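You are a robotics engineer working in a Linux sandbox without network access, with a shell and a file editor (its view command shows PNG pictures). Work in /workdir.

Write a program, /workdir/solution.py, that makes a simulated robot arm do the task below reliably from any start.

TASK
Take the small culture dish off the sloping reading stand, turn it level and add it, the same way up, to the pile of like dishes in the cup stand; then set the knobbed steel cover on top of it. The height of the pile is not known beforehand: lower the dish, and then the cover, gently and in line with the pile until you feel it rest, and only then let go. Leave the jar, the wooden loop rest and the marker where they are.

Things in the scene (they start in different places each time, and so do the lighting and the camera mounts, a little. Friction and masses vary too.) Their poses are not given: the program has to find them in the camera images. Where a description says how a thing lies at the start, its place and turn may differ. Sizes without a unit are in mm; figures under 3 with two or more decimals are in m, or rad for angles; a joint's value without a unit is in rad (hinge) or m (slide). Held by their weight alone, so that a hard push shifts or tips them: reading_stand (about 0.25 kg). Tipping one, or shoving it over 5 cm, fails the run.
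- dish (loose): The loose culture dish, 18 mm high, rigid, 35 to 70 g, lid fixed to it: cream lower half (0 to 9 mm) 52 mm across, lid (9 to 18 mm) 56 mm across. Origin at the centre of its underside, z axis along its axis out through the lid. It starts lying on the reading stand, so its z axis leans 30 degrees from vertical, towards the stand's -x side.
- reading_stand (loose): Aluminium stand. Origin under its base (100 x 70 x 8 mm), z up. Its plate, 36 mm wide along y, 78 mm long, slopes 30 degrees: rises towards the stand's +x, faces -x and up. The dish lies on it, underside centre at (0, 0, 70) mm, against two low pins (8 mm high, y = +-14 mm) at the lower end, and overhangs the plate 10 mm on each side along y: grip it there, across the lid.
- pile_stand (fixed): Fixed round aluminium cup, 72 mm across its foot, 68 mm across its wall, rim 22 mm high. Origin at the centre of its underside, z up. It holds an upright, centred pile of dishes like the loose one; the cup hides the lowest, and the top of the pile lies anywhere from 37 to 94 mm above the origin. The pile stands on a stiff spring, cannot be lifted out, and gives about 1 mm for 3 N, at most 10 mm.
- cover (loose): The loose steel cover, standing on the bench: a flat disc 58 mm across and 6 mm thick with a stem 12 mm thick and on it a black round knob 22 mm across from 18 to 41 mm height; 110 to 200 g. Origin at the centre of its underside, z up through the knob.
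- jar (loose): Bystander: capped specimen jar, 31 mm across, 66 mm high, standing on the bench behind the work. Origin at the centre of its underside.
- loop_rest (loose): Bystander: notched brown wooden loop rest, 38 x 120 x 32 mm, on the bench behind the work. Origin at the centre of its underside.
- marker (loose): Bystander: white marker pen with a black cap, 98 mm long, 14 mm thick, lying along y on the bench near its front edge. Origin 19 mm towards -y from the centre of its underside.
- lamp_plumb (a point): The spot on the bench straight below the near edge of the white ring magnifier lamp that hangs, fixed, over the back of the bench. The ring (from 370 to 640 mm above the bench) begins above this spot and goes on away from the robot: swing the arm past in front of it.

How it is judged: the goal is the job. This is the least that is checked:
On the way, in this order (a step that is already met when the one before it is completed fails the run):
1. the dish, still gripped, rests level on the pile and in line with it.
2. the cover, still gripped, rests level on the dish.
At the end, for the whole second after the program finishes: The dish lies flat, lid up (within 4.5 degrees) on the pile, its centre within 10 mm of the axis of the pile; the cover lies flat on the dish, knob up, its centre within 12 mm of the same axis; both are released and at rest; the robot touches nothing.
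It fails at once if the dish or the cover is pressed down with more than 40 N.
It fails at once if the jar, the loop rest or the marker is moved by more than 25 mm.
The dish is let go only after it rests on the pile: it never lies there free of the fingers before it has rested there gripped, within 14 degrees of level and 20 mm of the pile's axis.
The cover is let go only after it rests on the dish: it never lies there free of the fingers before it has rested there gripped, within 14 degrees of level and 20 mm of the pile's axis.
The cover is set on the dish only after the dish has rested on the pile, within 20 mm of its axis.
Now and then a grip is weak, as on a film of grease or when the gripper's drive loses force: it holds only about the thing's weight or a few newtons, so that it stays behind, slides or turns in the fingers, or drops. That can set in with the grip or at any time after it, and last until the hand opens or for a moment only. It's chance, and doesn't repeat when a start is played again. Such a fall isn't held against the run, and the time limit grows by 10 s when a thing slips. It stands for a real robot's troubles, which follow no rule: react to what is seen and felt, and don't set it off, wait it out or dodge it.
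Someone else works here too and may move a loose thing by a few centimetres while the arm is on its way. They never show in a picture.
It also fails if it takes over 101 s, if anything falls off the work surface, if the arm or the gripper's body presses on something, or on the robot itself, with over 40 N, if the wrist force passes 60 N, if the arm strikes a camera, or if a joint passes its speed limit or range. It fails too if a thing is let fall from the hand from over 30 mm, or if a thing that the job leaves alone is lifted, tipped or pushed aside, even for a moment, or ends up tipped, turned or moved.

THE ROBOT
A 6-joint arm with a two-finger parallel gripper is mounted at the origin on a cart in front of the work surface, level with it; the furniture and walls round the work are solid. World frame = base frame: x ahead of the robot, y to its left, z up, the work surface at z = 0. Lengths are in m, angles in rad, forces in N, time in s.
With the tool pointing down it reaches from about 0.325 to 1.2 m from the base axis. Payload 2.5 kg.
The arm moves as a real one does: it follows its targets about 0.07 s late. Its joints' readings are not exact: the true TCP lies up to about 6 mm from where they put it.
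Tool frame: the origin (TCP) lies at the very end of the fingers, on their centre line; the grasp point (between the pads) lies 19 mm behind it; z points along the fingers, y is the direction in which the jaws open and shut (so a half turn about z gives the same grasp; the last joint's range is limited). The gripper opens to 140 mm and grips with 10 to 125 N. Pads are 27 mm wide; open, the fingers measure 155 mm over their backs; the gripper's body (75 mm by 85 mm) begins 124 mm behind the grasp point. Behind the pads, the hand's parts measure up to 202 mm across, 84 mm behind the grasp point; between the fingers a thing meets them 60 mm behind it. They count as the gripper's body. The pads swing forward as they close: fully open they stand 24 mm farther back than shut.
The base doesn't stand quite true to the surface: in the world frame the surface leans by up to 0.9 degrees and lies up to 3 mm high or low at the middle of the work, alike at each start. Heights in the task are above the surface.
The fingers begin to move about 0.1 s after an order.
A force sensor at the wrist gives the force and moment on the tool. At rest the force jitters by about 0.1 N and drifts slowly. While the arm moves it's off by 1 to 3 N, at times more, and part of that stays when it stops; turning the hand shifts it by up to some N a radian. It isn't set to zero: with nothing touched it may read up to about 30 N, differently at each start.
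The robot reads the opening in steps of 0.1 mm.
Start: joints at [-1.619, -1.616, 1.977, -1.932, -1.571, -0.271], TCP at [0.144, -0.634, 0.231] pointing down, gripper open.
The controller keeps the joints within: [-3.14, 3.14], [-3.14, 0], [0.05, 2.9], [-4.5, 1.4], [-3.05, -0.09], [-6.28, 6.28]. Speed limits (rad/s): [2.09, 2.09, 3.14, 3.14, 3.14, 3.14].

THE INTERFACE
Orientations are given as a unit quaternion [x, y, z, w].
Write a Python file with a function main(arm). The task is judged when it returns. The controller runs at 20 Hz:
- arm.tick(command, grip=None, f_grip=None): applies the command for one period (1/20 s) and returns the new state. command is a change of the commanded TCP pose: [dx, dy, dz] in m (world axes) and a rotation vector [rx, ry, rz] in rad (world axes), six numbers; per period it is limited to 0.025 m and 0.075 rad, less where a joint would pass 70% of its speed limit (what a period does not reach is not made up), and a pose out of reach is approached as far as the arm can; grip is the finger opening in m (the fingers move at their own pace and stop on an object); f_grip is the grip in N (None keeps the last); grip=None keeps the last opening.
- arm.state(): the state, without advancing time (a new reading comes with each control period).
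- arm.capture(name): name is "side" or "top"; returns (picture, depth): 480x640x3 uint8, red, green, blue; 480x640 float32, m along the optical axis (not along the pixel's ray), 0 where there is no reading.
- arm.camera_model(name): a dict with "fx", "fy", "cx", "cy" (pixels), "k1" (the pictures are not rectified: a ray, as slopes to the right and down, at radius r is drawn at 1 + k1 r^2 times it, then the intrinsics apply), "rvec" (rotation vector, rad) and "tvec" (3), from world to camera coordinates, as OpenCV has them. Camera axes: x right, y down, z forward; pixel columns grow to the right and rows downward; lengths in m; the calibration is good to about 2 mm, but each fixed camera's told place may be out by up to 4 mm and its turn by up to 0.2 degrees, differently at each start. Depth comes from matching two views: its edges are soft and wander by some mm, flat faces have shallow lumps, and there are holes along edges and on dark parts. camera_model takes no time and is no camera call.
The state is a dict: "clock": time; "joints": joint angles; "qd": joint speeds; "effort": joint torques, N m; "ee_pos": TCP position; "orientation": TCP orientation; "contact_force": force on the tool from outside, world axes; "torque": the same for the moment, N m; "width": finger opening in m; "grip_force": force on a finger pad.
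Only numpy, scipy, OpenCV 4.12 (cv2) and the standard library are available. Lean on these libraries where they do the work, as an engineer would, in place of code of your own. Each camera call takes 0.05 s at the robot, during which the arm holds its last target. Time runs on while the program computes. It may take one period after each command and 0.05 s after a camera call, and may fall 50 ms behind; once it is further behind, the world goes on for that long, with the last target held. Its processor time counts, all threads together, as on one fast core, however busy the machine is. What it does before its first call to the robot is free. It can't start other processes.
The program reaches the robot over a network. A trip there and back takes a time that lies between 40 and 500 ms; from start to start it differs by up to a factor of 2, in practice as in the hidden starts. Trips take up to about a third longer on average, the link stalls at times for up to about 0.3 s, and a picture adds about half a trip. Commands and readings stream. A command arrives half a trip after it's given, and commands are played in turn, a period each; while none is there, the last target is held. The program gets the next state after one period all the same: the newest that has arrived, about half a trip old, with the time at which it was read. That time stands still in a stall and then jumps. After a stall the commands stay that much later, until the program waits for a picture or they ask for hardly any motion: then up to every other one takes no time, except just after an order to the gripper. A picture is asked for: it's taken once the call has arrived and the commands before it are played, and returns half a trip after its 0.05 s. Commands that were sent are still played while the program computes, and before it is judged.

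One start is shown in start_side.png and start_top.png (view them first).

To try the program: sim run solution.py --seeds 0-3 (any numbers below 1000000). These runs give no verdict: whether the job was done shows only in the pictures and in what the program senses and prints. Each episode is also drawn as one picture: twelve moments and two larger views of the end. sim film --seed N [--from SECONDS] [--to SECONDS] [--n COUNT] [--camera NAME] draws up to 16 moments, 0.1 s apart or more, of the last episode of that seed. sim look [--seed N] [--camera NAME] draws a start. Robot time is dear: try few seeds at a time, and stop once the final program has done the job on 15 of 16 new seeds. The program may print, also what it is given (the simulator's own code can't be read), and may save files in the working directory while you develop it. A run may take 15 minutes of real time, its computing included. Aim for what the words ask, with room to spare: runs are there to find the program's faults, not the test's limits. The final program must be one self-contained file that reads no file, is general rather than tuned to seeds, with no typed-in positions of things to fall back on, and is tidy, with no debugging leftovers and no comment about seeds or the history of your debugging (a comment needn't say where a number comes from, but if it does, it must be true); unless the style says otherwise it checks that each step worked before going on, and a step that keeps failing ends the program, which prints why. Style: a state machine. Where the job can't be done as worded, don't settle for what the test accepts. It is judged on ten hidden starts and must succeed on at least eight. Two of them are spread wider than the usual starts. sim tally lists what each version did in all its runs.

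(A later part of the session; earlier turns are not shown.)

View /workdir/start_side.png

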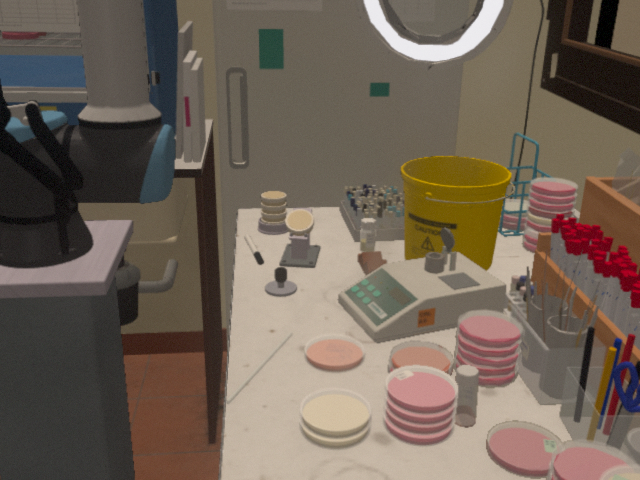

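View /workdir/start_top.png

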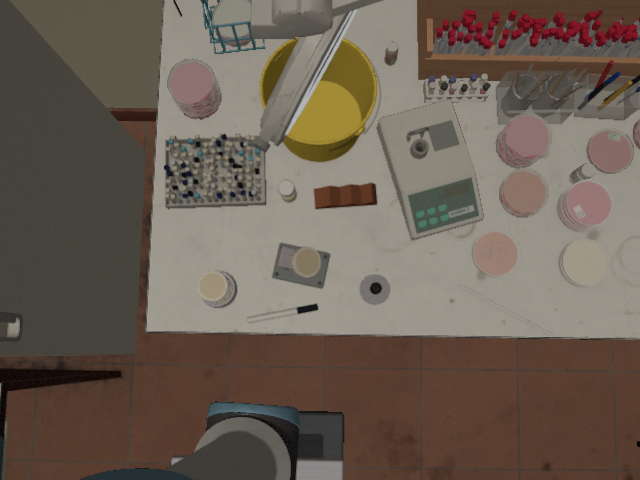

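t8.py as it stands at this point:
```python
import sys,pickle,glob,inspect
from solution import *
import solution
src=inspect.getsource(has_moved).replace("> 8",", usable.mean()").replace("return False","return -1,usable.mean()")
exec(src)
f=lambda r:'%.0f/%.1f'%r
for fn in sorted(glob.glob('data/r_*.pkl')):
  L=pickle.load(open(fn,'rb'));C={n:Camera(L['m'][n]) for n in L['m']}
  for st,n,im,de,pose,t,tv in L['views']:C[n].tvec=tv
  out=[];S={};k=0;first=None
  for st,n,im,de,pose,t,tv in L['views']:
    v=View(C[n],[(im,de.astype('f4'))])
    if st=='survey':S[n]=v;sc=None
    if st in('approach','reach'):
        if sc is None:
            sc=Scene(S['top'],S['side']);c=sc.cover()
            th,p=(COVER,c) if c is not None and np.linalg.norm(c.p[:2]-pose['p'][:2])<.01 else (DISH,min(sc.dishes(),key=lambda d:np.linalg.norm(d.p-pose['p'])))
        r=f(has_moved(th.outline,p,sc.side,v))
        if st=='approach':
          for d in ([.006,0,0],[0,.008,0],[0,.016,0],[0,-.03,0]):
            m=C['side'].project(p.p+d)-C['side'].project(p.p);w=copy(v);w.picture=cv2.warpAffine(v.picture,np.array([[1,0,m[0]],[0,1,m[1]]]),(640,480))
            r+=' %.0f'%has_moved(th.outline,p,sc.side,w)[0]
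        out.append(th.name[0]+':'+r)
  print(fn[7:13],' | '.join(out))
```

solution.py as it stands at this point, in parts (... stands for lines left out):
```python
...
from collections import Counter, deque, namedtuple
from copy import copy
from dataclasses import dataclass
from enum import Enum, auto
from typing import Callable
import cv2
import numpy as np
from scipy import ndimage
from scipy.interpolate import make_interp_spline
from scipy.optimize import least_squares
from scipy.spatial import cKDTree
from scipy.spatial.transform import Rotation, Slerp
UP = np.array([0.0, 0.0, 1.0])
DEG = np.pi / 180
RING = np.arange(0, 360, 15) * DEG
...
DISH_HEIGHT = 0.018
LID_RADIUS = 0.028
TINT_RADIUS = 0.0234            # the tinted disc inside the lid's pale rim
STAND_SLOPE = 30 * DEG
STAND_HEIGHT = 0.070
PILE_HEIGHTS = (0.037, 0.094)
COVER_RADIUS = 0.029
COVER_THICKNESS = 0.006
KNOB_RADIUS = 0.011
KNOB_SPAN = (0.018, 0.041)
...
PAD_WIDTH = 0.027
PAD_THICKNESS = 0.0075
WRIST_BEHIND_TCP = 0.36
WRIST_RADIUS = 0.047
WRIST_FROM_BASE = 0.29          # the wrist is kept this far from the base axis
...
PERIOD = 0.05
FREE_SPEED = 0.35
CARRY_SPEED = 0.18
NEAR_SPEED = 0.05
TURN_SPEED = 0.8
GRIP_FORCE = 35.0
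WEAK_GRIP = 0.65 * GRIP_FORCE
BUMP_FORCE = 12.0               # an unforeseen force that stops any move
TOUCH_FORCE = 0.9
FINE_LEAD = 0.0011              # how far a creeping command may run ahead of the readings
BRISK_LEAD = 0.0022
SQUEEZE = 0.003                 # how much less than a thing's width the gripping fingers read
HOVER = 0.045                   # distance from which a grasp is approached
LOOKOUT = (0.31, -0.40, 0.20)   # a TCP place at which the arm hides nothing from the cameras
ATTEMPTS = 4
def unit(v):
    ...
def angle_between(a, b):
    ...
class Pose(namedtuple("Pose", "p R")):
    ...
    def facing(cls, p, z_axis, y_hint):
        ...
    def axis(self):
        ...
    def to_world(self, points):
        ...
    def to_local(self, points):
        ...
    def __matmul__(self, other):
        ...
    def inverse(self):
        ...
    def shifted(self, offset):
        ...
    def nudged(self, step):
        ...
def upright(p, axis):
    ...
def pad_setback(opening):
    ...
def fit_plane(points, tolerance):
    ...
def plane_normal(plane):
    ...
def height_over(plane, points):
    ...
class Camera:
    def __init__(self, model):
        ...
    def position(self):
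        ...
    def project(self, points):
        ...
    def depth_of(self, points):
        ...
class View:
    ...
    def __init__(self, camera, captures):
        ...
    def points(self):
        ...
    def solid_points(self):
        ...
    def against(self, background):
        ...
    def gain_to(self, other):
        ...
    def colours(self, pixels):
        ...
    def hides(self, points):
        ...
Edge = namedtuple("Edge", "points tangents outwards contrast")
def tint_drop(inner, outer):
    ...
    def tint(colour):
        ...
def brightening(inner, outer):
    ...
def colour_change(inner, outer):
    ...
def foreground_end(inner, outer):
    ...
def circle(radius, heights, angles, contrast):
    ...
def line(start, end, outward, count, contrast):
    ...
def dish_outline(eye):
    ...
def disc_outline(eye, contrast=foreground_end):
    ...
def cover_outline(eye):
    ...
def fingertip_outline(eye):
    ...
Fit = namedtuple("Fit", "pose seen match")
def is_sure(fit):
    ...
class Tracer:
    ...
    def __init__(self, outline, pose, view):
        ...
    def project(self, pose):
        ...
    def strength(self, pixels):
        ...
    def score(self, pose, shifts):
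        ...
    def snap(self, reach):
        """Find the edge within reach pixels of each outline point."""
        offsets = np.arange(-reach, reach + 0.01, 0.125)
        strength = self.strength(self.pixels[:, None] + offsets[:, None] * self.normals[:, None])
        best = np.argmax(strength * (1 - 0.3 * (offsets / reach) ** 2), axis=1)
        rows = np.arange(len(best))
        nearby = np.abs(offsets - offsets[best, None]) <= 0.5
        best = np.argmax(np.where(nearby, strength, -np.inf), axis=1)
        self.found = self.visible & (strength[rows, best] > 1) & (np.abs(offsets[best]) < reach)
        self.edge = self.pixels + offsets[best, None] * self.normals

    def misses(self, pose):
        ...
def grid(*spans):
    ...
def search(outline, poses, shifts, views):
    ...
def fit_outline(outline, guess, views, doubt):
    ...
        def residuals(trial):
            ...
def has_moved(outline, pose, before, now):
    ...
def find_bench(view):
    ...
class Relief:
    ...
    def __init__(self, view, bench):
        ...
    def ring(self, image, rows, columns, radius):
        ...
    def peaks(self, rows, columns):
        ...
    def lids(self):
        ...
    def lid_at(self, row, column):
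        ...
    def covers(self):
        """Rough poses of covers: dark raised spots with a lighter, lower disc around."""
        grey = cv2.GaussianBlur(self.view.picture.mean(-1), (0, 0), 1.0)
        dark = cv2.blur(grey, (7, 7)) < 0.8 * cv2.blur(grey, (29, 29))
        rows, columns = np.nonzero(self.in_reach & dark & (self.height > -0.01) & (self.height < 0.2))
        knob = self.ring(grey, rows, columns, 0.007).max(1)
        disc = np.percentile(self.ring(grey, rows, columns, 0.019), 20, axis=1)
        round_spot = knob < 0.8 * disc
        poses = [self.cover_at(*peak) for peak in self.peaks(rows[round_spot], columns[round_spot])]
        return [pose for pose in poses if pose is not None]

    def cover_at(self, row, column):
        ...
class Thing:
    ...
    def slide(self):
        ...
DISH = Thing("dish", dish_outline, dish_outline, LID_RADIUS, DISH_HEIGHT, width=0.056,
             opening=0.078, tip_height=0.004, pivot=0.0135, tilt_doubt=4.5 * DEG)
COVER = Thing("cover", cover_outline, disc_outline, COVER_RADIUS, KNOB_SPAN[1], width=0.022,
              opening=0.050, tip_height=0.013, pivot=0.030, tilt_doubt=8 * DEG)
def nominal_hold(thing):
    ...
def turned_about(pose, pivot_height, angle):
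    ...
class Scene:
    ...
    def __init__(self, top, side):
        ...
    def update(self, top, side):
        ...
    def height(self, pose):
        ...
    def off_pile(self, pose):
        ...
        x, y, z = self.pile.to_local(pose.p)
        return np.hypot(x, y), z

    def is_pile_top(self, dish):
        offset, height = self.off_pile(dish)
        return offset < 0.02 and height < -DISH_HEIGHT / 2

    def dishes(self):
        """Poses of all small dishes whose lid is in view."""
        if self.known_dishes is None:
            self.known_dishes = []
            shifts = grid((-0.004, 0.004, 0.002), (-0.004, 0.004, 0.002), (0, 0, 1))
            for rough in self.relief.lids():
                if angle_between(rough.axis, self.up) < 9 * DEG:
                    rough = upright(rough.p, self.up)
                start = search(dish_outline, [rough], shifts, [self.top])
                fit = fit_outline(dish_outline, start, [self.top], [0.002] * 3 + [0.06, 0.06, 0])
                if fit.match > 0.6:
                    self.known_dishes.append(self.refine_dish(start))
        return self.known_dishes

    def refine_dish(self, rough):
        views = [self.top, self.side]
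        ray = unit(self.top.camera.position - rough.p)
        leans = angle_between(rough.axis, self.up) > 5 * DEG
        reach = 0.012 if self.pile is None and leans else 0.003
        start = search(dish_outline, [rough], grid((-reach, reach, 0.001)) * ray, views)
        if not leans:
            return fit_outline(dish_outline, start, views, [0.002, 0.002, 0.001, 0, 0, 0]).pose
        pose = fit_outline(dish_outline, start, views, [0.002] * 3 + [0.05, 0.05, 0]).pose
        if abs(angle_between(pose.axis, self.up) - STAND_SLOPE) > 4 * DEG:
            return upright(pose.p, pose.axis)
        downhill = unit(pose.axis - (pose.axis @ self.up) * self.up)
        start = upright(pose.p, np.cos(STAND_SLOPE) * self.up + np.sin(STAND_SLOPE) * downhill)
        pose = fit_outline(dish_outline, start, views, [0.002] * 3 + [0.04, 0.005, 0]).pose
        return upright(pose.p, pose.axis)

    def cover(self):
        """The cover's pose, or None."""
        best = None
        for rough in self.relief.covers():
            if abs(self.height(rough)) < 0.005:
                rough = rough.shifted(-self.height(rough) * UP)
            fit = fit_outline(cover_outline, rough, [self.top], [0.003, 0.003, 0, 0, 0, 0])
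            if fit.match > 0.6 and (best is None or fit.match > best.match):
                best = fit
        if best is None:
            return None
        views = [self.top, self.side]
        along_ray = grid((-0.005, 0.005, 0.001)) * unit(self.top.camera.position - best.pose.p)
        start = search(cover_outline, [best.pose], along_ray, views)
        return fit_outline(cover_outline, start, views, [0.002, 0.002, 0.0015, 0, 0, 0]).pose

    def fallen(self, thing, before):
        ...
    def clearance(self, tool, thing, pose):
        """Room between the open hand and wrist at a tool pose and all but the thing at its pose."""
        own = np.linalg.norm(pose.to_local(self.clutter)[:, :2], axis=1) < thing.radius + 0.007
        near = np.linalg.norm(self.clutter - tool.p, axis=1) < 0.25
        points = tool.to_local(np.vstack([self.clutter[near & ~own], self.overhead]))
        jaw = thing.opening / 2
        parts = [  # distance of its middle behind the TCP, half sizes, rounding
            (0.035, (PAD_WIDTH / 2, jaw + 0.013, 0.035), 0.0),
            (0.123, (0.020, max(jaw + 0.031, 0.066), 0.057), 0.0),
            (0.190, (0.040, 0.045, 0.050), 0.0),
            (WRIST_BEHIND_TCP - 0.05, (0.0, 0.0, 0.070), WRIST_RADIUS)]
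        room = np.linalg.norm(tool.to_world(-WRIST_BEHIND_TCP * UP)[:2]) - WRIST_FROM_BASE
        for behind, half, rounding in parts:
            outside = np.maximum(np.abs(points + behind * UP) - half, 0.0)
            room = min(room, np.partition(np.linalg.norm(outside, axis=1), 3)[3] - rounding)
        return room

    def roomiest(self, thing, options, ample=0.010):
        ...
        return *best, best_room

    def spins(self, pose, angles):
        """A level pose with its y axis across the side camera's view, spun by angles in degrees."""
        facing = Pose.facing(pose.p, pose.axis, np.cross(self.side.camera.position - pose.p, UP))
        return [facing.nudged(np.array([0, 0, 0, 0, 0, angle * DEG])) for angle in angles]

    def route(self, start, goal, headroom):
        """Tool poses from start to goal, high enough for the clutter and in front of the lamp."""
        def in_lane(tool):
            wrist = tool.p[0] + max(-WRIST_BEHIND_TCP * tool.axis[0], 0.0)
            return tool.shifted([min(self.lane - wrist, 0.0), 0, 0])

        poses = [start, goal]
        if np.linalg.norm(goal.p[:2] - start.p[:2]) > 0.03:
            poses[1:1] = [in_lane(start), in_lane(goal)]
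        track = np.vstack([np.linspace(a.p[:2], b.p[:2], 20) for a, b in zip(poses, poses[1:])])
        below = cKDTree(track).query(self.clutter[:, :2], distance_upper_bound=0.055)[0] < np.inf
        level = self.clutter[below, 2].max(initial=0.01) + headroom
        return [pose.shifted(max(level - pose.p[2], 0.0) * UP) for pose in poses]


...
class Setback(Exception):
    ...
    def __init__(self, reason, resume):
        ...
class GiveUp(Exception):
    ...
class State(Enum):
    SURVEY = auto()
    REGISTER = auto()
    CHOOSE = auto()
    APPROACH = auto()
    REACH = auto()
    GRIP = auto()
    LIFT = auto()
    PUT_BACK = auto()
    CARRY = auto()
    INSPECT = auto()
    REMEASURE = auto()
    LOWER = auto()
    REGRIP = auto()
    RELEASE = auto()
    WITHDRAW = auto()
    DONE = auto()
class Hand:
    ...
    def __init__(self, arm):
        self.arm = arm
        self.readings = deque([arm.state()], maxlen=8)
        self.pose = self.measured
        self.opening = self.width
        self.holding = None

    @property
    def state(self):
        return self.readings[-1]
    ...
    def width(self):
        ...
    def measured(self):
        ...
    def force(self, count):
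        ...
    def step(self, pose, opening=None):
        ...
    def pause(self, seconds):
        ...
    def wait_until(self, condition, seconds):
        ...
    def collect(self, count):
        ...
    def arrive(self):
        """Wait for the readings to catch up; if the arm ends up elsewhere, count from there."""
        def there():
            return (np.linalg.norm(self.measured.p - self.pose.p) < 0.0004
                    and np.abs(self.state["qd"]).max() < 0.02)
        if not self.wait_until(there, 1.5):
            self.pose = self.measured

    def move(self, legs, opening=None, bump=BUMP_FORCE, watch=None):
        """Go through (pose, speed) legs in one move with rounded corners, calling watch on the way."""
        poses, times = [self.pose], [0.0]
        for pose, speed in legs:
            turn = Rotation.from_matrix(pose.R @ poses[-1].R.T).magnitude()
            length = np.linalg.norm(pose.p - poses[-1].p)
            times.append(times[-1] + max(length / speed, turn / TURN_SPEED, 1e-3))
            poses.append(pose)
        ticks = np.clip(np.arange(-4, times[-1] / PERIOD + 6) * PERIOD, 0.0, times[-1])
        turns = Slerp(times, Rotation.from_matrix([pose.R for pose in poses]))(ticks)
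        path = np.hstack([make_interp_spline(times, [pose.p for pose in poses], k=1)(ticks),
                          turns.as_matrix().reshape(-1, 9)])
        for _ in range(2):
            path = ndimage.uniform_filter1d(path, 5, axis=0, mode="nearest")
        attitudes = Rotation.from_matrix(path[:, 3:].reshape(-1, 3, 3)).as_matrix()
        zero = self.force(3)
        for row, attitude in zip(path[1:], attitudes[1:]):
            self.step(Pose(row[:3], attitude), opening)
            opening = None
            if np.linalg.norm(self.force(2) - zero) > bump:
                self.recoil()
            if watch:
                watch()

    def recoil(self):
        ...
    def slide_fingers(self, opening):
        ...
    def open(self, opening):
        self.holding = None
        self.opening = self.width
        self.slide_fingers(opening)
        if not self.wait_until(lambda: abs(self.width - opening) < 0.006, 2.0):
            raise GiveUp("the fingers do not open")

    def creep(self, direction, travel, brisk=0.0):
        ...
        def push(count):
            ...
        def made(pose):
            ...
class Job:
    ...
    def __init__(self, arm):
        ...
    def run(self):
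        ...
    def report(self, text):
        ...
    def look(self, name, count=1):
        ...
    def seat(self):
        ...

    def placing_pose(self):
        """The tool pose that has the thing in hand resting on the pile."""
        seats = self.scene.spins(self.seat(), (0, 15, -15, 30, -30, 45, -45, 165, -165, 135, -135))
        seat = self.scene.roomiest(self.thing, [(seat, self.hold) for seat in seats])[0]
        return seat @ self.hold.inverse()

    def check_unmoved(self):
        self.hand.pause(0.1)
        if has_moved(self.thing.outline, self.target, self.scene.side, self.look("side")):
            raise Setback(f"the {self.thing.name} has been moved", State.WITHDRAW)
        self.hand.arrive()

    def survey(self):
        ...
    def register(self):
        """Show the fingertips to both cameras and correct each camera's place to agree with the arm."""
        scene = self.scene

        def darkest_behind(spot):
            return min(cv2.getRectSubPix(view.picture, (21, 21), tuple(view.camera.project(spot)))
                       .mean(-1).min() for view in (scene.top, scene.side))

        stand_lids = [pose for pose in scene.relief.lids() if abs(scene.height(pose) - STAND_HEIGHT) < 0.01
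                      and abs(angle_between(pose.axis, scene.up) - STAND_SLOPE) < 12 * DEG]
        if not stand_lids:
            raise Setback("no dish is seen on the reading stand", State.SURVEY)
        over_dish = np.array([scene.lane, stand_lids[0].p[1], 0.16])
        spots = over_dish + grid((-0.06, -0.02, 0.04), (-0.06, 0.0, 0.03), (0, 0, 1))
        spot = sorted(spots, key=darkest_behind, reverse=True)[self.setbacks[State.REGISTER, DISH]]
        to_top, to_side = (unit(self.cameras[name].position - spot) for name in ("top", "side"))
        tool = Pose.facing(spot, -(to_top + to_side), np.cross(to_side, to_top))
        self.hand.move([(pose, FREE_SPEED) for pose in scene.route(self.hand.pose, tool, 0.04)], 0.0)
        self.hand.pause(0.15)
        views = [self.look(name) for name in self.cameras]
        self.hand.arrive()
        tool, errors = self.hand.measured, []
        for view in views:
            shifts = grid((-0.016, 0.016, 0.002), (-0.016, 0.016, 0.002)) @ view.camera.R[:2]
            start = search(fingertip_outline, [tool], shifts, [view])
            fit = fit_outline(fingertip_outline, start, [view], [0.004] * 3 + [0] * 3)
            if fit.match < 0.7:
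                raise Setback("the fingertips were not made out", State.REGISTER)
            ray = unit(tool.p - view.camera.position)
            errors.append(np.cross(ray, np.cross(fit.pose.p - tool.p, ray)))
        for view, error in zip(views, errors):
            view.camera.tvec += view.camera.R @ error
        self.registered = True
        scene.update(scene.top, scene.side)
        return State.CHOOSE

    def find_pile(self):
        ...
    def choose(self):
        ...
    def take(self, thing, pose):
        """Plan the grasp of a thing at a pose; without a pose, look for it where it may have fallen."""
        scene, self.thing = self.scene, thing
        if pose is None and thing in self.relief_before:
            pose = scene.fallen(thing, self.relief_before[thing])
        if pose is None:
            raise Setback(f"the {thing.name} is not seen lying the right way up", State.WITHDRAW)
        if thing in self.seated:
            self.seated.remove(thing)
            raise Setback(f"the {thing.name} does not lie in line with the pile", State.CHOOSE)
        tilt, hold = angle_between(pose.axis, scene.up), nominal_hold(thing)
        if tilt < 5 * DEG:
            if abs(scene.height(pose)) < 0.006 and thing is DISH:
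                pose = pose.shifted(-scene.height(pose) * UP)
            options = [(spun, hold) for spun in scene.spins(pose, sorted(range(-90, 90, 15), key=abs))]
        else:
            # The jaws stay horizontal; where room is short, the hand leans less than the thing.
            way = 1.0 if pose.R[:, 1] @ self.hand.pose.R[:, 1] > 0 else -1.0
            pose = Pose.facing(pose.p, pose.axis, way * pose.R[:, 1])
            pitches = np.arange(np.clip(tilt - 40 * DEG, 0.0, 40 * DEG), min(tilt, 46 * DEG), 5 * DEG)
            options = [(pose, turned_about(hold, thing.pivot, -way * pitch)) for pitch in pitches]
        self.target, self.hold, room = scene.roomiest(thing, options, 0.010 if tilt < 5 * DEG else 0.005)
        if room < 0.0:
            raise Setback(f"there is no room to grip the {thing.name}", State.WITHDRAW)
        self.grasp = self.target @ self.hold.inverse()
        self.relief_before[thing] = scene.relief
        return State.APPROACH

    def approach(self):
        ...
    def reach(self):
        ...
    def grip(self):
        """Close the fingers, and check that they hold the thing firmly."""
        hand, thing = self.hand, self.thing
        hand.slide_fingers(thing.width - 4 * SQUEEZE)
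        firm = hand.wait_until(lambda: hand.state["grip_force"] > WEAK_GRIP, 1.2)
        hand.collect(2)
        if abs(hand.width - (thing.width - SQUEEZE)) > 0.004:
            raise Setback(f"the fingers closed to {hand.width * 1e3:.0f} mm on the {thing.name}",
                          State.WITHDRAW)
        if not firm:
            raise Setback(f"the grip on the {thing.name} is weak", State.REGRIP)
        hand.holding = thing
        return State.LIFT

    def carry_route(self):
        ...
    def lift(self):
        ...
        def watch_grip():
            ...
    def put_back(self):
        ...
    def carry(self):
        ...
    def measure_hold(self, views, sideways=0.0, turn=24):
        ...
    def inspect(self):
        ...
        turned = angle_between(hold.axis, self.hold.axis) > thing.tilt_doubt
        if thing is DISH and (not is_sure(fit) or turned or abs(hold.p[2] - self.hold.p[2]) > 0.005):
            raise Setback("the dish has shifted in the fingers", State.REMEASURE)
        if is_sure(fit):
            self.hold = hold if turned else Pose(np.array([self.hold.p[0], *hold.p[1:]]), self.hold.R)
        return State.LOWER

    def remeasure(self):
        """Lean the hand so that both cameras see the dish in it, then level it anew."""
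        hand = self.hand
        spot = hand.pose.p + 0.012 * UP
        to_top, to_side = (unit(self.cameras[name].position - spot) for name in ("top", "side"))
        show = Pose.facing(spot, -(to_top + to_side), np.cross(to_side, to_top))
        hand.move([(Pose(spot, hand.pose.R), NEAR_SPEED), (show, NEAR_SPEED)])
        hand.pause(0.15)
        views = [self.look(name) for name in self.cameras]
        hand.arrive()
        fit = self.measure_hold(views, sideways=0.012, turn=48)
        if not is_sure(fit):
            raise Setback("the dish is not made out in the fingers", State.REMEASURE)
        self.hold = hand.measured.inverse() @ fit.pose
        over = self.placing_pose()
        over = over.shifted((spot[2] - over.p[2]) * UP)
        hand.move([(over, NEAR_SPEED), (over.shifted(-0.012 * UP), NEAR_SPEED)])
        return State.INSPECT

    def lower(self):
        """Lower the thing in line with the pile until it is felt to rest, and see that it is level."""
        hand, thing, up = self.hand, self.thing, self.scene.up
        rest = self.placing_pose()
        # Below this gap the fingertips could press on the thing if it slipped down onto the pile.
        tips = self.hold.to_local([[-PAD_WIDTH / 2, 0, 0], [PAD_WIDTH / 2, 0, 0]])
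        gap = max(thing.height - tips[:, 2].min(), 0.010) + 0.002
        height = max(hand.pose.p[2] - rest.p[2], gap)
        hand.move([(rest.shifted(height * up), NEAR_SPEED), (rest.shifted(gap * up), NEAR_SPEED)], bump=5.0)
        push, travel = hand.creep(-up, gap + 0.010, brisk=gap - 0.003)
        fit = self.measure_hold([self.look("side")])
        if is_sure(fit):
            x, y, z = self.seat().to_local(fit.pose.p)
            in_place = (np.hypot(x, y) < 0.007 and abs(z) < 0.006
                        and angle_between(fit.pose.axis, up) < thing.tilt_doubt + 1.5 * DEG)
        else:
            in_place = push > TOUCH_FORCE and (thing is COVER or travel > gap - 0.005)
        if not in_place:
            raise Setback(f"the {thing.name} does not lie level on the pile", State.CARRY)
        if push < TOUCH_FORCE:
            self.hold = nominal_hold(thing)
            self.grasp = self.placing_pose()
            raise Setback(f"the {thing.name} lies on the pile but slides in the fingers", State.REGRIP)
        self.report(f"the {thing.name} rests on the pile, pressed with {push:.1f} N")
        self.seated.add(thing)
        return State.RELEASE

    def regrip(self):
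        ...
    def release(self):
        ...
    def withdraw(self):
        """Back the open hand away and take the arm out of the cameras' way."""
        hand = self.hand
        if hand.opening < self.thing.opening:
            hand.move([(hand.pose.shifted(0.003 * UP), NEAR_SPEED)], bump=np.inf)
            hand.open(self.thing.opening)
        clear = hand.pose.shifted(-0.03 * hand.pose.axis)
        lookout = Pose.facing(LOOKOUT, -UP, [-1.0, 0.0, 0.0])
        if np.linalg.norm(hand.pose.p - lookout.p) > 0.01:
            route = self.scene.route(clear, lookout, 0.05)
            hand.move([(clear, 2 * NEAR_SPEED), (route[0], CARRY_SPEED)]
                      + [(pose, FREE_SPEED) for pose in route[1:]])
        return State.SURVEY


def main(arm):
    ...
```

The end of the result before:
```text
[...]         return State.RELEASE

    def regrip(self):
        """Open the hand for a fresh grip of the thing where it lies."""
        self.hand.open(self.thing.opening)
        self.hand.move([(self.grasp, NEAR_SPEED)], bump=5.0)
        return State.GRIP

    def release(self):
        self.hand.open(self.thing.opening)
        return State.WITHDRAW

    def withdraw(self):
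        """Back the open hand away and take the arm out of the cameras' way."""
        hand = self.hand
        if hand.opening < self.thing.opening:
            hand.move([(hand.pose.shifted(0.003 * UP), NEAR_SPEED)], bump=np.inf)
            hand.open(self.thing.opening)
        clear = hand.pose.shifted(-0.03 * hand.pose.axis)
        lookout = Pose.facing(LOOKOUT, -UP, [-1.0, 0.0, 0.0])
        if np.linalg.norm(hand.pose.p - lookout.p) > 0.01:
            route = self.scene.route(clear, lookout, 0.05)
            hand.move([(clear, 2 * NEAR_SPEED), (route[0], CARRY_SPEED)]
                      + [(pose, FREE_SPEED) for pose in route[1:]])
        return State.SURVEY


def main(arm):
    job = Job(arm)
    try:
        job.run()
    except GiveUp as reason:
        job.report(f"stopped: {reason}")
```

```bash
cd /workdir; python3 - <<'E'
s=open('solution.py').read()
def rep(a,b):
    global s
    assert s.count(a)==1,(s.count(a),a)
    s=s.replace(a,b)
def between(a,b,new):
    global s
    i=s.index(a);j=s.index(b,i);s=s[:i]+new+s[j:]
rep('''        best = np.argmax(strength * (1 - 0.3''','''        strength = ndimage.uniform_filter1d(strength, 3, axis=0)  # neighbours steady a faint edge
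        best = np.argmax(strength * (1 - 0.3''')
rep("/ 2.5\n","/ 1.8\n")
rep('''        if not self.wait_until(there, 1.5):
            self.pose = self.measured
''','''        if not self.wait_until(there, 2.5):
            self.pose = self.measured
        self.free_force = self.force(2)
''')
rep("        self.holding = None\n\n    @property\n    def state","        self.holding = None\n        self.free_force = self.force(1)  # what the sensor last read with nothing touched\n\n    @property\n    def state")
rep("        zero = self.force(3)\n","        zero = self.force(3)\n        limit = bump + np.linalg.norm(zero - self.free_force)  # a press may let off on the way\n")
rep("zero) > bump:","zero) > limit:")
rep(", bump=np.inf)",")")
rep("WEAK_GRIP, 1.2)","WEAK_GRIP, 1.8)")
rep("(WRIST_BEHIND_TCP - 0.05, (0.0, 0.0, 0.070), WRIST_RADIUS)]","(WRIST_BEHIND_TCP - 0.03, (0.0, 0.0, 0.090), WRIST_RADIUS)]  # with room to back off")
rep("if room < 0.0:","if room < -0.004:")
rep('''            if fit.match > 0.6 and (best''','''            on_pile = self.pile is not None and self.off_pile(fit.pose)[0] < 0.03
            if fit.match > (0.45 if on_pile else 0.6) and (best''')
rep('''    def check_unmoved(self):''','''    def showing_pose(self, spot):
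        """The tool pose at a spot that shows both cameras what is between the fingers."""
        to_top, to_side = (unit(self.cameras[name].position - spot) for name in ("top", "side"))
        return Pose.facing(spot, -(to_top + to_side), np.cross(to_side, to_top))

    def check_unmoved(self):''')
rep('''        to_top, to_side = (unit(self.cameras[name].position - spot) for name in ("top", "side"))
        tool = Pose.facing(spot, -(to_top + to_side), np.cross(to_side, to_top))
        self.hand.move([(pose, FREE_SPEED) for pose in scene.route(self.hand.pose, tool, 0.04)], 0.0)
''','''        route = scene.route(self.hand.pose, self.showing_pose(spot), 0.04)
        self.hand.move([(pose, FREE_SPEED) for pose in route], opening=0.0)
''')
between("    def remeasure(self):","    def lower(self):",'''    def remeasure(self):
        """Lean the hand so that both cameras see how the dish sits in it now."""
        hand = self.hand
        raised = hand.pose.shifted(0.012 * UP)
        in_lane = self.scene.in_lane(raised)
        hand.move([(pose, CARRY_SPEED / 2) for pose in (raised, in_lane, self.showing_pose(in_lane.p))])
        hand.pause(0.15)
        views = [self.look(name) for name in self.cameras]
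        hand.arrive()
        fit = self.measure_hold(views, sideways=0.012, turn=48)
        if not is_sure(fit):
            raise Setback("the dish is not made out in the fingers", State.REMEASURE)
        self.hold = hand.measured.inverse() @ fit.pose
        return State.CARRY

''')
between("    def route(self","        poses = [start, goal]",'''    def in_lane(self, tool):
        """A tool pose drawn back, if need be, until the wrist passes in front of the lamp."""
        wrist = tool.p[0] + max(-WRIST_BEHIND_TCP * tool.axis[0], 0.0)
        return tool.shifted([min(self.lane - wrist, 0.0), 0, 0])

    def route(self, start, goal, headroom):
        """Tool poses from start to goal, high enough for the clutter and in front of the lamp."""
''')
rep("[in_lane(start), in_lane(goal)]","[self.in_lane(start), self.in_lane(goal)]")
open('solution.py','w').write(s)
E
cat > t9.py <<'E'
import sys,pickle,glob,types
from solution import *
rng=np.random.default_rng(0)
for k in (1,.5,.3):
 print('contrast',k)
 for fn in sorted(glob.glob('data/r_*.pkl')):
  L=pickle.load(open(fn,'rb'));C={n:Camera(L['m'][n]) for n in L['m']}
  for st,n,im,de,pose,t,tv in L['views']:C[n].tvec=tv
  def V(n,im,de,cnt=1):
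    im=im*k+(1-k)*130+rng.normal(0,2*np.sqrt((1-k*k)/cnt),im.shape)
    return View(C[n],[(im,de.astype('f4'))])
  S={}
  for st,n,im,de,pose,t,tv in L['views']:
    if st=='survey' and n not in S:S[n]=V(n,im,de,2 if n=='top' else 1)
  sc=Scene(S['top'],S['side']);sh=grid((-.004,.004,.002),(-.004,.004,.002),(0,0,1))
  m=sorted(round(float(fit_outline(dish_outline,search(dish_outline,[r],sh,[sc.top]),[sc.top],[.002]*3+[.06,.06,0]).match),2) for r in sc.relief.lids())
  D=sc.dishes();sd=[round(float(fit_outline(dish_outline,d,[sc.side],[.001]*3+[0]*3).match),2) for d in D if d.axis[2]<.95]
  cv=[round(float(fit_outline(cover_outline,r,[sc.top],[.003,.003,0,0,0,0]).match),2) for r in sc.relief.covers()]
  o=[]
  for st,n,im,de,pose,t,tv in L['views']:
    if st=='inspect':
        j=types.SimpleNamespace(hand=types.SimpleNamespace(measured=Pose(**pose)),thing=DISH,hold=nominal_hold(DISH),scene=sc)
        f=Job.measure_hold(j,[V(n,im,de)]);h=Pose(**pose).inverse()@f.pose;o.append('%.1f %.1f m%.2f'%(h.p[2]*1e3,h.axis[0]/DEG,f.match));break
  print(' ',fn[7:13],'top',m[-3:],'side',sd,'cover',cv,'inspect',o)
E
python3 t9.py
```

```text
contrast 1
  101587 top [0.23, 1.0, 1.0] side [1.0] cover [0.21, 0.93] inspect ['16.4 -1.1 m0.48']
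  106913 top [0.29, 1.0, 1.0] side [0.96] cover [0.92] inspect ['-0.6 0.9 m1.00']
  107954 top [0.42, 1.0, 1.0] side [1.0] cover [0.93] inspect ['3.1 0.8 m1.00']
  108081 top [0.04, 1.0, 1.0] side [1.0] cover [0.9] inspect ['3.9 -3.2 m1.00']
  109036 top [0.33, 1.0, 1.0] side [1.0] cover [0.94] inspect ['3.1 0.7 m0.98']
  109800 top [0.29, 1.0, 1.0] side [1.0] cover [0.94] inspect ['2.5 -0.2 m1.00']
  114363 top [0.4, 1.0, 1.0] side [0.98] cover [0.89] inspect ['2.2 0.9 m1.00']
  114766 top [0.21, 0.83, 1.0] side [0.98] cover [0.9] inspect ['2.7 1.1 m0.85']
  120231 top [0.02, 1.0, 1.0] side [1.0] cover [0.25, 0.9] inspect ['2.1 0.8 m0.96']
  123738 top [0.12, 1.0, 1.0] side [0.92] cover [0.92] inspect ['3.2 0.9 m0.94']
  134554 top [0.46, 1.0, 1.0] side [1.0] cover [0.22, 0.93] inspect ['2.6 0.7 m1.00']
  137477 top [0.35, 1.0, 1.0] side [1.0] cover [1.0] inspect ['2.4 0.6 m1.00']
contrast 0.5
  101587 top [0.42, 0.92, 0.96] side [0.83] cover [0.93] inspect ['13.4 6.4 m0.33']
  106913 top [0.38, 0.92, 0.96] side [0.88] cover [0.92] inspect ['-0.5 1.0 m0.90']
  107954 top [0.46, 0.96, 1.0] side [0.92] cover [0.94] inspect ['3.2 0.9 m1.00']
  108081 top [0.27, 0.9, 0.94] side [1.0] cover [0.9] inspect ['3.9 -3.7 m0.92']
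  109036 top [0.48, 0.81, 0.98] side [0.9] cover [0.94] inspect ['2.9 -0.3 m0.88']
  109800 top [0.44, 0.98, 1.0] side [1.0] cover [0.94] inspect ['2.6 0.1 m0.98']
  114363 top [0.5, 0.9, 0.98] side [0.75] cover [0.87] inspect ['2.2 0.4 m0.92']
  114766 top [0.25, 0.83, 0.96] side [0.83] cover [0.9] inspect ['2.6 1.0 m0.94']
  120231 top [0.27, 0.77, 0.98] side [0.85] cover [0.89] inspect ['2.1 0.8 m1.00']
  123738 top [0.17, 0.92, 0.92] side [0.79] cover [0.93] inspect ['3.2 1.3 m1.00']
  134554 top [0.58, 0.79, 1.0] side [1.0] cover [0.95] inspect ['2.6 0.7 m0.96']
  137477 top [0.33, 0.85, 0.88] side [0.88] cover [0.99] inspect ['2.5 1.0 m0.94']
contrast 0.3
  101587 top [0.33, 0.73, 0.85] side [0.75] cover [0.95] inspect ['13.6 1.7 m0.58']
  106913 top [0.38, 0.69, 0.92] side [0.81] cover [] inspect ['-0.3 2.8 m0.96']
  107954 top [0.52, 0.85, 1.0] side [0.96] cover [] inspect ['3.1 0.6 m1.00']
  108081 top [0.23, 0.62, 0.79] side [0.98] cover [] inspect ['4.0 -2.8 m0.90']
  109036 top [0.42, 0.79, 0.88] side [0.88] cover [] inspect ['3.3 0.4 m0.83']
  109800 top [0.5, 0.94, 0.98] side [0.98] cover [] inspect ['2.6 -0.5 m0.96']
  114363 top [0.56, 0.71, 0.92] side [0.85] cover [] inspect ['3.0 2.5 m0.88']
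  114766 top [0.23, 0.81, 0.94] side [0.92] cover [] inspect ['2.7 1.9 m0.83']
  120231 top [0.23, 0.79, 0.88] side [0.83] cover [] inspect ['2.0 1.8 m0.85']
  123738 top [0.27, 0.79, 0.83] side [0.79] cover [] inspect ['3.7 2.6 m0.65']
  134554 top [0.56, 0.58, 0.92] side [0.94] cover [] inspect ['2.6 1.1 m1.00']
  137477 top [0.4, 0.71, 0.79] side [0.85] cover [] inspect ['2.3 0.2 m0.92']
```

```bash
cd /workdir; python3 - <<'E'
s=open('solution.py').read()
def rep(a,b):
    global s
    assert s.count(a)==1,(s.count(a),a)
    s=s.replace(a,b)
def between(a,b,new):
    global s
    i=s.index(a);j=s.index(b,i);s=s[:i]+new+s[j:]
rep("< 0.8 * cv2.blur(grey, (29, 29))","< 0.9 * cv2.blur(grey, (29, 29))")
rep("knob < 0.8 * disc","knob < 0.9 * disc")
between("    def dishes(self):","    def refine_dish",'''    def dishes(self):
        """Poses of all small dishes whose lid is in view, the best seen first."""
        if self.known_dishes is None:
            shifts = grid((-0.004, 0.004, 0.002), (-0.004, 0.004, 0.002), (0, 0, 1))
            found = []
            for rough in self.relief.lids():
                if angle_between(rough.axis, self.up) < 9 * DEG:
                    rough = upright(rough.p, self.up)
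                start = search(dish_outline, [rough], shifts, [self.top])
                fit = fit_outline(dish_outline, start, [self.top], [0.002] * 3 + [0.06, 0.06, 0])
                if fit.match > 0.62:
                    found.append((fit.match, self.refine_dish(start)))
            self.known_dishes = [pose for _, pose in sorted(found, key=lambda entry: -entry[0])]
        return self.known_dishes

''')
open('solution.py','w').write(s)
E
sed -i 's/for k in (1,.5,.3)/for k in (1,.3)/' t9.py; python3 t9.py | cut -c1-150; sed -n 376,800p solution.py
```

```text
contrast 1
  101587 top [0.23, 1.0, 1.0] side [1.0] cover [0.23, 0.93] inspect ['16.4 -1.1 m0.48']
  106913 top [0.29, 1.0, 1.0] side [0.96] cover [0.3, 0.92] inspect ['-0.6 0.9 m1.00']
  107954 top [0.42, 1.0, 1.0] side [1.0] cover [0.93] inspect ['3.1 0.8 m1.00']
  108081 top [0.04, 1.0, 1.0] side [1.0] cover [0.9] inspect ['3.9 -3.2 m1.00']
  109036 top [0.33, 1.0, 1.0] side [1.0] cover [0.18, 0.94] inspect ['3.1 0.7 m0.98']
  109800 top [0.29, 1.0, 1.0] side [1.0] cover [0.21, 0.94] inspect ['2.5 -0.2 m1.00']
  114363 top [0.4, 1.0, 1.0] side [0.98] cover [0.18, 0.89] inspect ['2.2 0.9 m1.00']
  114766 top [0.21, 0.83, 1.0] side [0.98] cover [0.21, 0.21, 0.9] inspect ['2.7 1.1 m0.85']
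  120231 top [0.02, 1.0, 1.0] side [1.0] cover [0.24, 0.29, 0.9] inspect ['2.1 0.8 m0.96']
  123738 top [0.12, 1.0, 1.0] side [0.92] cover [0.18, 0.92] inspect ['3.2 0.9 m0.94']
  134554 top [0.46, 1.0, 1.0] side [1.0] cover [0.19, 0.22, 0.93] inspect ['2.6 0.7 m1.00']
  137477 top [0.35, 1.0, 1.0] side [1.0] cover [0.64, 0.21, 1.0] inspect ['2.4 0.6 m1.00']
contrast 0.3
  101587 top [0.31, 0.73, 0.85] side [0.83] cover [0.93] inspect ['14.2 9.4 m0.50']
  106913 top [0.27, 0.58, 0.81] side [0.69] cover [0.92] inspect ['-0.5 1.2 m0.75']
  107954 top [0.42, 0.88, 0.94] side [0.85] cover [0.95] inspect ['3.3 1.4 m0.96']
  108081 top [0.31, 0.75, 0.83] side [0.98] cover [0.92] inspect ['3.9 -4.1 m0.88']
  109036 top [0.56, 0.62, 0.88] side [0.62] cover [0.89] inspect ['4.0 2.0 m0.73']
  109800 top [0.54, 0.88, 0.92] side [1.0] cover [0.93] inspect ['2.6 0.2 m0.96']
  114363 top [0.62, 0.81, 0.81] side [0.58, 0.62] cover [0.89] inspect ['2.2 0.1 m0.90']
  114766 top [0.27, 0.73, 0.92] side [0.67] cover [0.88] inspect ['2.6 1.2 m0.90']
  120231 top [0.33, 0.69, 0.79] side [0.67] cover [0.9] inspect ['2.3 0.9 m0.85']
  123738 top [0.19, 0.75, 0.77] side [0.77] cover [0.94] inspect ['3.2 1.4 m0.94']
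  134554 top [0.48, 0.56, 1.0] side [0.98] cover [0.94] inspect ['2.6 0.6 m0.88']
  137477 top [0.46, 0.56, 0.85] side [0.81] cover [0.95] inspect ['2.6 1.1 m0.92']

def has_moved(outline, pose, before, now):
    """Whether a thing's outline looks different in a later view by the same camera."""
    tracer = Tracer(outline, pose, now)
    pixels = tracer.pixels[:, None] + np.array([[-1.5], [0.0], [1.5]]) * tracer.normals[:, None]
    old, new = before.colours(pixels), now.colours(pixels) * now.gain_to(before)
    finger = (new.mean(-1) < 0.6 * old.mean(-1)).all(1)
    usable = tracer.visible & ~finger & ~before.hides(pose.to_world(tracer.local))
    if usable.mean() < 0.25:
        return False
    change = (new - old)[usable]
    change -= np.clip(np.median(change, axis=(0, 1)), -5, 5)  # what is left of the exposure's drift
    return np.median(np.abs(change).max(axis=(1, 2))) > 8


# ---------------------------------------------------------------- detection in the top view

def find_bench(view):
    """The bench's plane, from the points near z = 0 within the arm's easy reach."""
    points = view.points()[::4, ::4][view.valid[::4, ::4]]
    reach = np.linalg.norm(points[:, :2], axis=1)
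    return fit_plane(points[(np.abs(points[:, 2]) < 0.025) & (reach > 0.4) & (reach < 0.7)], 0.002)


class Relief:
    """The top view as a map of heights over the bench."""

    def __init__(self, view, bench):
        self.view, self.bench = view, bench
        self.points = view.points()
        self.raw = height_over(bench, self.points)
        weight = view.valid.astype(np.float32)
        total = cv2.GaussianBlur(self.raw.astype(np.float32) * weight, (0, 0), 1.2)
        self.height = total / np.maximum(cv2.GaussianBlur(weight, (0, 0), 1.2), 1e-6)
        self.in_reach = np.zeros_like(view.valid)
        inner = np.s_[30:-30, 30:-30]
        self.in_reach[inner] = np.hypot(self.points[inner][..., 0], self.points[inner][..., 1]) < 0.78

    def ring(self, image, rows, columns, radius):
        """Values of an image on rings of a radius in m around pixels: (pixel, angle)."""
        depth = self.view.camera.position[2] - self.height[rows, columns]
        pixels = radius * self.view.camera.K[0, 0] / depth
        down, right = np.outer(pixels, np.sin(RING)), np.outer(pixels, np.cos(RING))
        where = [rows[:, None] + down, columns[:, None] + right]
        return ndimage.map_coordinates(image, where, order=0, mode="nearest")

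    def peaks(self, rows, columns):
        """The middle pixel of each cluster of pixels."""
        mask = np.zeros(self.height.shape, np.uint8)
        mask[rows, columns] = 1
        centres = cv2.connectedComponentsWithStats(cv2.dilate(mask, np.ones((5, 5))))[3][1:]
        return [(int(round(row)), int(round(column))) for column, row in centres]

    def lids(self):
        """Rough poses of dishes: flat raised patches of a lid's size that fall off around."""
        rows, columns = np.nonzero(self.in_reach & (self.height > 0.011) & (self.height < 0.25))
        keep = (rows + columns) % 2 == 0
        rows, columns = rows[keep], columns[keep]
        waves = np.array([np.sin(RING), np.cos(RING)])
        middle = self.height[rows, columns, None]
        inner = self.ring(self.height, rows, columns, 0.017) - middle
        slope = (inner @ waves.T * 2 / len(RING)) @ waves
        flat = (np.abs(inner - slope).max(1) < 0.006) & (np.abs(slope).max(1) < 0.022)
        rows, columns, middle, slope = rows[flat], columns[flat], middle[flat], slope[flat]
        outer = self.ring(self.height, rows, columns, 0.036) - middle - slope * 36 / 17
        raised = (outer < -0.009).mean(1) > 0.62
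        return [self.lid_at(*peak) for peak in self.peaks(rows[raised], columns[raised])]

    def lid_at(self, row, column):
        window = np.s_[row - 25:row + 26, column - 25:column + 26]
        points = self.points[window][self.view.valid[window]]
        centre = np.median(self.points[row - 2:row + 3, column - 2:column + 3], axis=(0, 1))
        for _ in range(3):
            distance = np.linalg.norm(points - centre, axis=1)
            plane = fit_plane(points[distance < 0.021], 0.004)
            on_lid = (np.abs(height_over(plane, points)) < 0.007) & (distance < 0.034)
            centre = points[on_lid].mean(0)
            centre[2] -= height_over(plane, centre)
        axis = plane_normal(plane)
        return upright(centre - DISH_HEIGHT * axis, axis)

    def covers(self):
        """Rough poses of covers: dark raised spots with a lighter, lower disc around."""
        grey = cv2.GaussianBlur(self.view.picture.mean(-1), (0, 0), 1.0)
        dark = cv2.blur(grey, (7, 7)) < 0.9 * cv2.blur(grey, (29, 29))
        rows, columns = np.nonzero(self.in_reach & dark & (self.height > -0.01) & (self.height < 0.2))
        knob = self.ring(grey, rows, columns, 0.007).max(1)
        disc = np.percentile(self.ring(grey, rows, columns, 0.019), 20, axis=1)
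        round_spot = knob < 0.9 * disc
        poses = [self.cover_at(*peak) for peak in self.peaks(rows[round_spot], columns[round_spot])]
        return [pose for pose in poses if pose is not None]

    def cover_at(self, row, column):
        camera = self.view.camera
        eye, ray = camera.position, camera.rays[row, column]
        eye_height = height_over(self.bench, eye)
        fall = ray / (eye_height - height_over(self.bench, eye + ray))
        knob_middle = np.mean(KNOB_SPAN)
        ring = circle(0.020, COVER_THICKNESS - knob_middle, RING, None).points
        base = np.median(self.ring(self.height, np.array([row]), np.array([column]), 0.020))
        for _ in range(2):
            knob = eye + fall * (eye_height - base - knob_middle)
            disc = ndimage.map_coordinates(self.height, camera.project(knob + ring).T[::-1], order=1)
            base = np.median(disc) - COVER_THICKNESS
        window = np.s_[row - 3:row + 4, column - 3:column + 4]
        readings = self.raw[window][self.view.valid[window]]
        if readings.size > 5 and not 0.022 < np.median(readings) - base < 0.055:
            return None
        return upright(knob - knob_middle * UP, plane_normal(self.bench))


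# ---------------------------------------------------------------- the two things to move

@dataclass(frozen=True)
class Thing:
    name: str
    outline: Callable       # as it lies free
    held_outline: Callable  # as it hangs in the fingers
    radius: float
    height: float
    width: float            # between the pads when it is gripped
    opening: float          # of the fingers on their way in and out
    tip_height: float       # of the fingertips over its underside
    pivot: float            # height at which it can turn between the pads
    tilt_doubt: float       # the least tilt in the fingers that the side camera tells for sure

    @property
    def slide(self):
        """How far it can slide down between the pads before it falls."""
        return self.height - self.tip_height


DISH = Thing("dish", dish_outline, dish_outline, LID_RADIUS, DISH_HEIGHT, width=0.056,
             opening=0.078, tip_height=0.004, pivot=0.0135, tilt_doubt=4.5 * DEG)
COVER = Thing("cover", cover_outline, disc_outline, COVER_RADIUS, KNOB_SPAN[1], width=0.022,
              opening=0.050, tip_height=0.013, pivot=0.030, tilt_doubt=8 * DEG)


def nominal_hold(thing):
    """The thing's pose in the tool frame when it is gripped as planned."""
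    return Pose(np.array([0, 0, thing.tip_height - pad_setback(thing.width)]), np.diag([-1.0, 1, -1]))


def turned_about(pose, pivot_height, angle):
    """A thing's pose after it has turned about the jaws' axis at some height on it."""
    pivot = Pose(pivot_height * UP, np.eye(3))
    return (pose @ pivot).nudged(np.array([0, 0, 0, 0, angle, 0])) @ pivot.inverse()


class Scene:
    """What the cameras have shown of the bench."""

    def __init__(self, top, side):
        cloud = np.vstack([top.solid_points(), side.solid_points()])
        x, y, z = cloud.T
        self.overhead = cloud[(z > 0.2) & (z < 0.8) & (x > 0.35) & (x < 0.85) & (y > -0.35)][::3]
        lamp = self.overhead[np.abs(self.overhead[:, 1]) < 0.3]
        self.lane = np.sort(lamp[:, 0])[:10].max(initial=0.5) - WRIST_RADIUS - 0.04
        self.pile = None
        self.update(top, side)

    def update(self, top, side):
        self.top, self.side = top, side
        self.bench = find_bench(top)
        self.up = plane_normal(self.bench)
        self.relief = Relief(top, self.bench)
        height = self.relief.height
        raised = self.relief.in_reach & top.valid & (height > 0.009) & (height < 0.18)
        self.clutter = self.relief.points[raised]
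        self.clutter[:, 2] += (height - self.relief.raw)[raised]
        self.known_dishes = None

    def height(self, pose):
        return height_over(self.bench, pose.p)

    def off_pile(self, pose):
        """Distance from the pile's axis, and height over the pile's own top."""
        x, y, z = self.pile.to_local(pose.p)
        return np.hypot(x, y), z

    def is_pile_top(self, dish):
        offset, height = self.off_pile(dish)
        return offset < 0.02 and height < -DISH_HEIGHT / 2

    def dishes(self):
        """Poses of all small dishes whose lid is in view, the best seen first."""
        if self.known_dishes is None:
            shifts = grid((-0.004, 0.004, 0.002), (-0.004, 0.004, 0.002), (0, 0, 1))
            found = []
            for rough in self.relief.lids():
                if angle_between(rough.axis, self.up) < 9 * DEG:
                    rough = upright(rough.p, self.up)
                start = search(dish_outline, [rough], shifts, [self.top])
                fit = fit_outline(dish_outline, start, [self.top], [0.002] * 3 + [0.06, 0.06, 0])
                if fit.match > 0.62:
                    found.append((fit.match, self.refine_dish(start)))
            self.known_dishes = [pose for _, pose in sorted(found, key=lambda entry: -entry[0])]
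        return self.known_dishes

    def refine_dish(self, rough):
        views = [self.top, self.side]
        ray = unit(self.top.camera.position - rough.p)
        leans = angle_between(rough.axis, self.up) > 5 * DEG
        reach = 0.012 if self.pile is None and leans else 0.003
        start = search(dish_outline, [rough], grid((-reach, reach, 0.001)) * ray, views)
        if not leans:
            return fit_outline(dish_outline, start, views, [0.002, 0.002, 0.001, 0, 0, 0]).pose
        pose = fit_outline(dish_outline, start, views, [0.002] * 3 + [0.05, 0.05, 0]).pose
        if abs(angle_between(pose.axis, self.up) - STAND_SLOPE) > 4 * DEG:
            return upright(pose.p, pose.axis)
        downhill = unit(pose.axis - (pose.axis @ self.up) * self.up)
        start = upright(pose.p, np.cos(STAND_SLOPE) * self.up + np.sin(STAND_SLOPE) * downhill)
        pose = fit_outline(dish_outline, start, views, [0.002] * 3 + [0.04, 0.005, 0]).pose
        return upright(pose.p, pose.axis)

    def cover(self):
        """The cover's pose, or None."""
        best = None
        for rough in self.relief.covers():
            if abs(self.height(rough)) < 0.005:
                rough = rough.shifted(-self.height(rough) * UP)
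            fit = fit_outline(cover_outline, rough, [self.top], [0.003, 0.003, 0, 0, 0, 0])
            on_pile = self.pile is not None and self.off_pile(fit.pose)[0] < 0.03
            if fit.match > (0.45 if on_pile else 0.6) and (best is None or fit.match > best.match):
                best = fit
        if best is None:
            return None
        views = [self.top, self.side]
        along_ray = grid((-0.005, 0.005, 0.001)) * unit(self.top.camera.position - best.pose.p)
        start = search(cover_outline, [best.pose], along_ray, views)
        return fit_outline(cover_outline, start, views, [0.002, 0.002, 0.0015, 0, 0, 0]).pose

    def fallen(self, thing, before):
        """The pose of a thing that has come to lie aslant since an earlier relief, or None."""
        relief, views = self.relief, [self.top, self.side]
        risen = relief.in_reach & (relief.height > before.height + 0.006) & (relief.height < 0.15)
        labels, count = ndimage.label(ndimage.binary_opening(risen, iterations=2))
        patches = [relief.points[(labels == i + 1) & self.top.valid] for i in range(count)]
        axes = [[np.sin(tilt) * np.cos(turn), np.sin(tilt) * np.sin(turn), np.cos(tilt)]
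                for tilt in np.arange(10, 71, 15) * DEG
                for turn in np.linspace(0, 2 * np.pi, int(4 + 16 * np.sin(tilt)), endpoint=False)]
        shifts = grid(*[(-0.012, 0.012, 0.003)] * 3)
        for patch in sorted(patches, key=len, reverse=True)[:2]:
            if len(patch) < 150:
                break
            poses = [upright(patch.mean(0) - 0.014 * np.array(axis), axis) for axis in axes]
            fit = Fit(search(thing.outline, poses, shifts, views), 0.0, 0.0)
            for _ in range(2):
                fit = fit_outline(thing.outline, fit.pose, views, [0.003] * 3 + [0.15, 0.15, 0])
            if fit.match > 0.65:
                return upright(fit.pose.p, fit.pose.axis)
        return None

    def clearance(self, tool, thing, pose):
        """Room between the open hand and wrist at a tool pose and all but the thing at its pose."""
        own = np.linalg.norm(pose.to_local(self.clutter)[:, :2], axis=1) < thing.radius + 0.007
        near = np.linalg.norm(self.clutter - tool.p, axis=1) < 0.25
        points = tool.to_local(np.vstack([self.clutter[near & ~own], self.overhead]))
        jaw = thing.opening / 2
        parts = [  # distance of its middle behind the TCP, half sizes, rounding
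            (0.035, (PAD_WIDTH / 2, jaw + 0.013, 0.035), 0.0),
            (0.123, (0.020, max(jaw + 0.031, 0.066), 0.057), 0.0),
            (0.190, (0.040, 0.045, 0.050), 0.0),
            (WRIST_BEHIND_TCP - 0.03, (0.0, 0.0, 0.090), WRIST_RADIUS)]  # with room to back off
        room = np.linalg.norm(tool.to_world(-WRIST_BEHIND_TCP * UP)[:2]) - WRIST_FROM_BASE
        for behind, half, rounding in parts:
            outside = np.maximum(np.abs(points + behind * UP) - half, 0.0)
            room = min(room, np.partition(np.linalg.norm(outside, axis=1), 3)[3] - rounding)
        return room

    def roomiest(self, thing, options, ample=0.010):
        """The first (pose, hold) of a thing that leaves the hand ample room, else the roomiest."""
        best, best_room = None, -np.inf
        for pose, hold in options:
            room = self.clearance(pose @ hold.inverse(), thing, pose)
            if room > best_room + 0.001:
                best, best_room = (pose, hold), room
            if room > ample:
                break
        return *best, best_room

    def spins(self, pose, angles):
        """A level pose with its y axis across the side camera's view, spun by angles in degrees."""
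        facing = Pose.facing(pose.p, pose.axis, np.cross(self.side.camera.position - pose.p, UP))
        return [facing.nudged(np.array([0, 0, 0, 0, 0, angle * DEG])) for angle in angles]

    def in_lane(self, tool):
        """A tool pose drawn back, if need be, until the wrist passes in front of the lamp."""
        wrist = tool.p[0] + max(-WRIST_BEHIND_TCP * tool.axis[0], 0.0)
        return tool.shifted([min(self.lane - wrist, 0.0), 0, 0])

    def route(self, start, goal, headroom):
        """Tool poses from start to goal, high enough for the clutter and in front of the lamp."""
        poses = [start, goal]
        if np.linalg.norm(goal.p[:2] - start.p[:2]) > 0.03:
            poses[1:1] = [self.in_lane(start), self.in_lane(goal)]
        track = np.vstack([np.linspace(a.p[:2], b.p[:2], 20) for a, b in zip(poses, poses[1:])])
        below = cKDTree(track).query(self.clutter[:, :2], distance_upper_bound=0.055)[0] < np.inf
        level = self.clutter[below, 2].max(initial=0.01) + headroom
        return [pose.shifted(max(level - pose.p[2], 0.0) * UP) for pose in poses]


# ---------------------------------------------------------------- the arm

class Setback(Exception):
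    """A step did not work; the job goes on from the state that is named."""

    def __init__(self, reason, resume):
        super().__init__(reason)
        self.resume = resume


class GiveUp(Exception):
    """The job cannot go on."""


class State(Enum):
    SURVEY = auto()
    REGISTER = auto()
    CHOOSE = auto()
    APPROACH = auto()
    REACH = auto()
    GRIP = auto()
    LIFT = auto()
    PUT_BACK = auto()
    CARRY = auto()
    INSPECT = auto()
    REMEASURE = auto()
    LOWER = auto()
    REGRIP = auto()
    RELEASE = auto()
    WITHDRAW = auto()
    DONE = auto()


class Hand:
    """Moves the tool, keeping count of the commanded pose and of the newest readings."""

    def __init__(self, arm):
        self.arm = arm
        self.readings = deque([arm.state()], maxlen=8)
        self.pose = self.measured
        self.opening = self.width
        self.holding = None
        self.free_force = self.force(1)  # what the sensor last read with nothing touched

    @property
    def state(self):
        return self.readings[-1]

    @property
    def width(self):
        return self.state["width"]

    @property
    def measured(self):
        return Pose(np.array(self.state["ee_pos"]),
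                    Rotation.from_quat(self.state["orientation"]).as_matrix())

    def force(self, count):
        """Mean of the newest force readings."""
        return np.mean([state["contact_force"] for state in list(self.readings)[-count:]], axis=0)

    def step(self, pose, opening=None):
        turn = Rotation.from_matrix(pose.R @ self.pose.R.T).as_rotvec()
        force = None if opening is None else GRIP_FORCE
        state = self.arm.tick(np.concatenate([pose.p - self.pose.p, turn]), opening, force)
        self.pose = pose
        if opening is not None:
            self.opening = opening
        if state["clock"] > self.state["clock"]:
            self.readings.append(state)
        if self.holding and self.width < self.holding.width - 2.5 * SQUEEZE:
            name, self.holding = self.holding.name, None
            raise Setback(f"the {name} slipped out of the fingers", State.WITHDRAW)

    def pause(self, seconds):
        for _ in range(round(seconds / PERIOD)):
            self.step(self.pose)

    def wait_until(self, condition, seconds):
        for _ in range(round(seconds / PERIOD)):
            if condition():
                return True
            self.step(self.pose)
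        return condition()

    def collect(self, count):
        """Hold still for some new readings."""
        for _ in range(count):
            clock = self.state["clock"]
            self.wait_until(lambda: self.state["clock"] > clock, 1.0)

    def arrive(self):
        """Wait for the readings to catch up; if the arm ends up elsewhere, count from there."""
        def there():
            return (np.linalg.norm(self.measured.p - self.pose.p) < 0.0004
                    and np.abs(self.state["qd"]).max() < 0.02)
        if not self.wait_until(there, 2.5):
            self.pose = self.measured
        self.free_force = self.force(2)

    def move(self, legs, opening=None, bump=BUMP_FORCE, watch=None):
        """Go through (pose, speed) legs in one move with rounded corners, calling watch on the way."""
        poses, times = [self.pose], [0.0]
        for pose, speed in legs:
            turn = Rotation.from_matrix(pose.R @ poses[-1].R.T).magnitude()
            length = np.linalg.norm(pose.p - poses[-1].p)
            times.append(times[-1] + max(length / speed, turn / TURN_SPEED, 1e-3))
            poses.append(pose)
        ticks = np.clip(np.arange(-4, times[-1] / PERIOD + 6) * PERIOD, 0.0, times[-1])
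        turns = Slerp(times, Rotation.from_matrix([pose.R for pose in poses]))(ticks)
        path = np.hstack([make_interp_spline(times, [pose.p for pose in poses], k=1)(ticks),
                          turns.as_matrix().reshape(-1, 9)])
        for _ in range(2):
            path = ndimage.uniform_filter1d(path, 5, axis=0, mode="nearest")
        attitudes = Rotation.from_matrix(path[:, 3:].reshape(-1, 3, 3)).as_matrix()
        zero = self.force(3)
        limit = bump + np.linalg.norm(zero - self.free_force)  # a press may let off on the way
        for row, attitude in zip(path[1:], attitudes[1:]):
            self.step(Pose(row[:3], attitude), opening)
            opening = None
            if np.linalg.norm(self.force(2) - zero) > limit:
                self.recoil()
            if watch:
```

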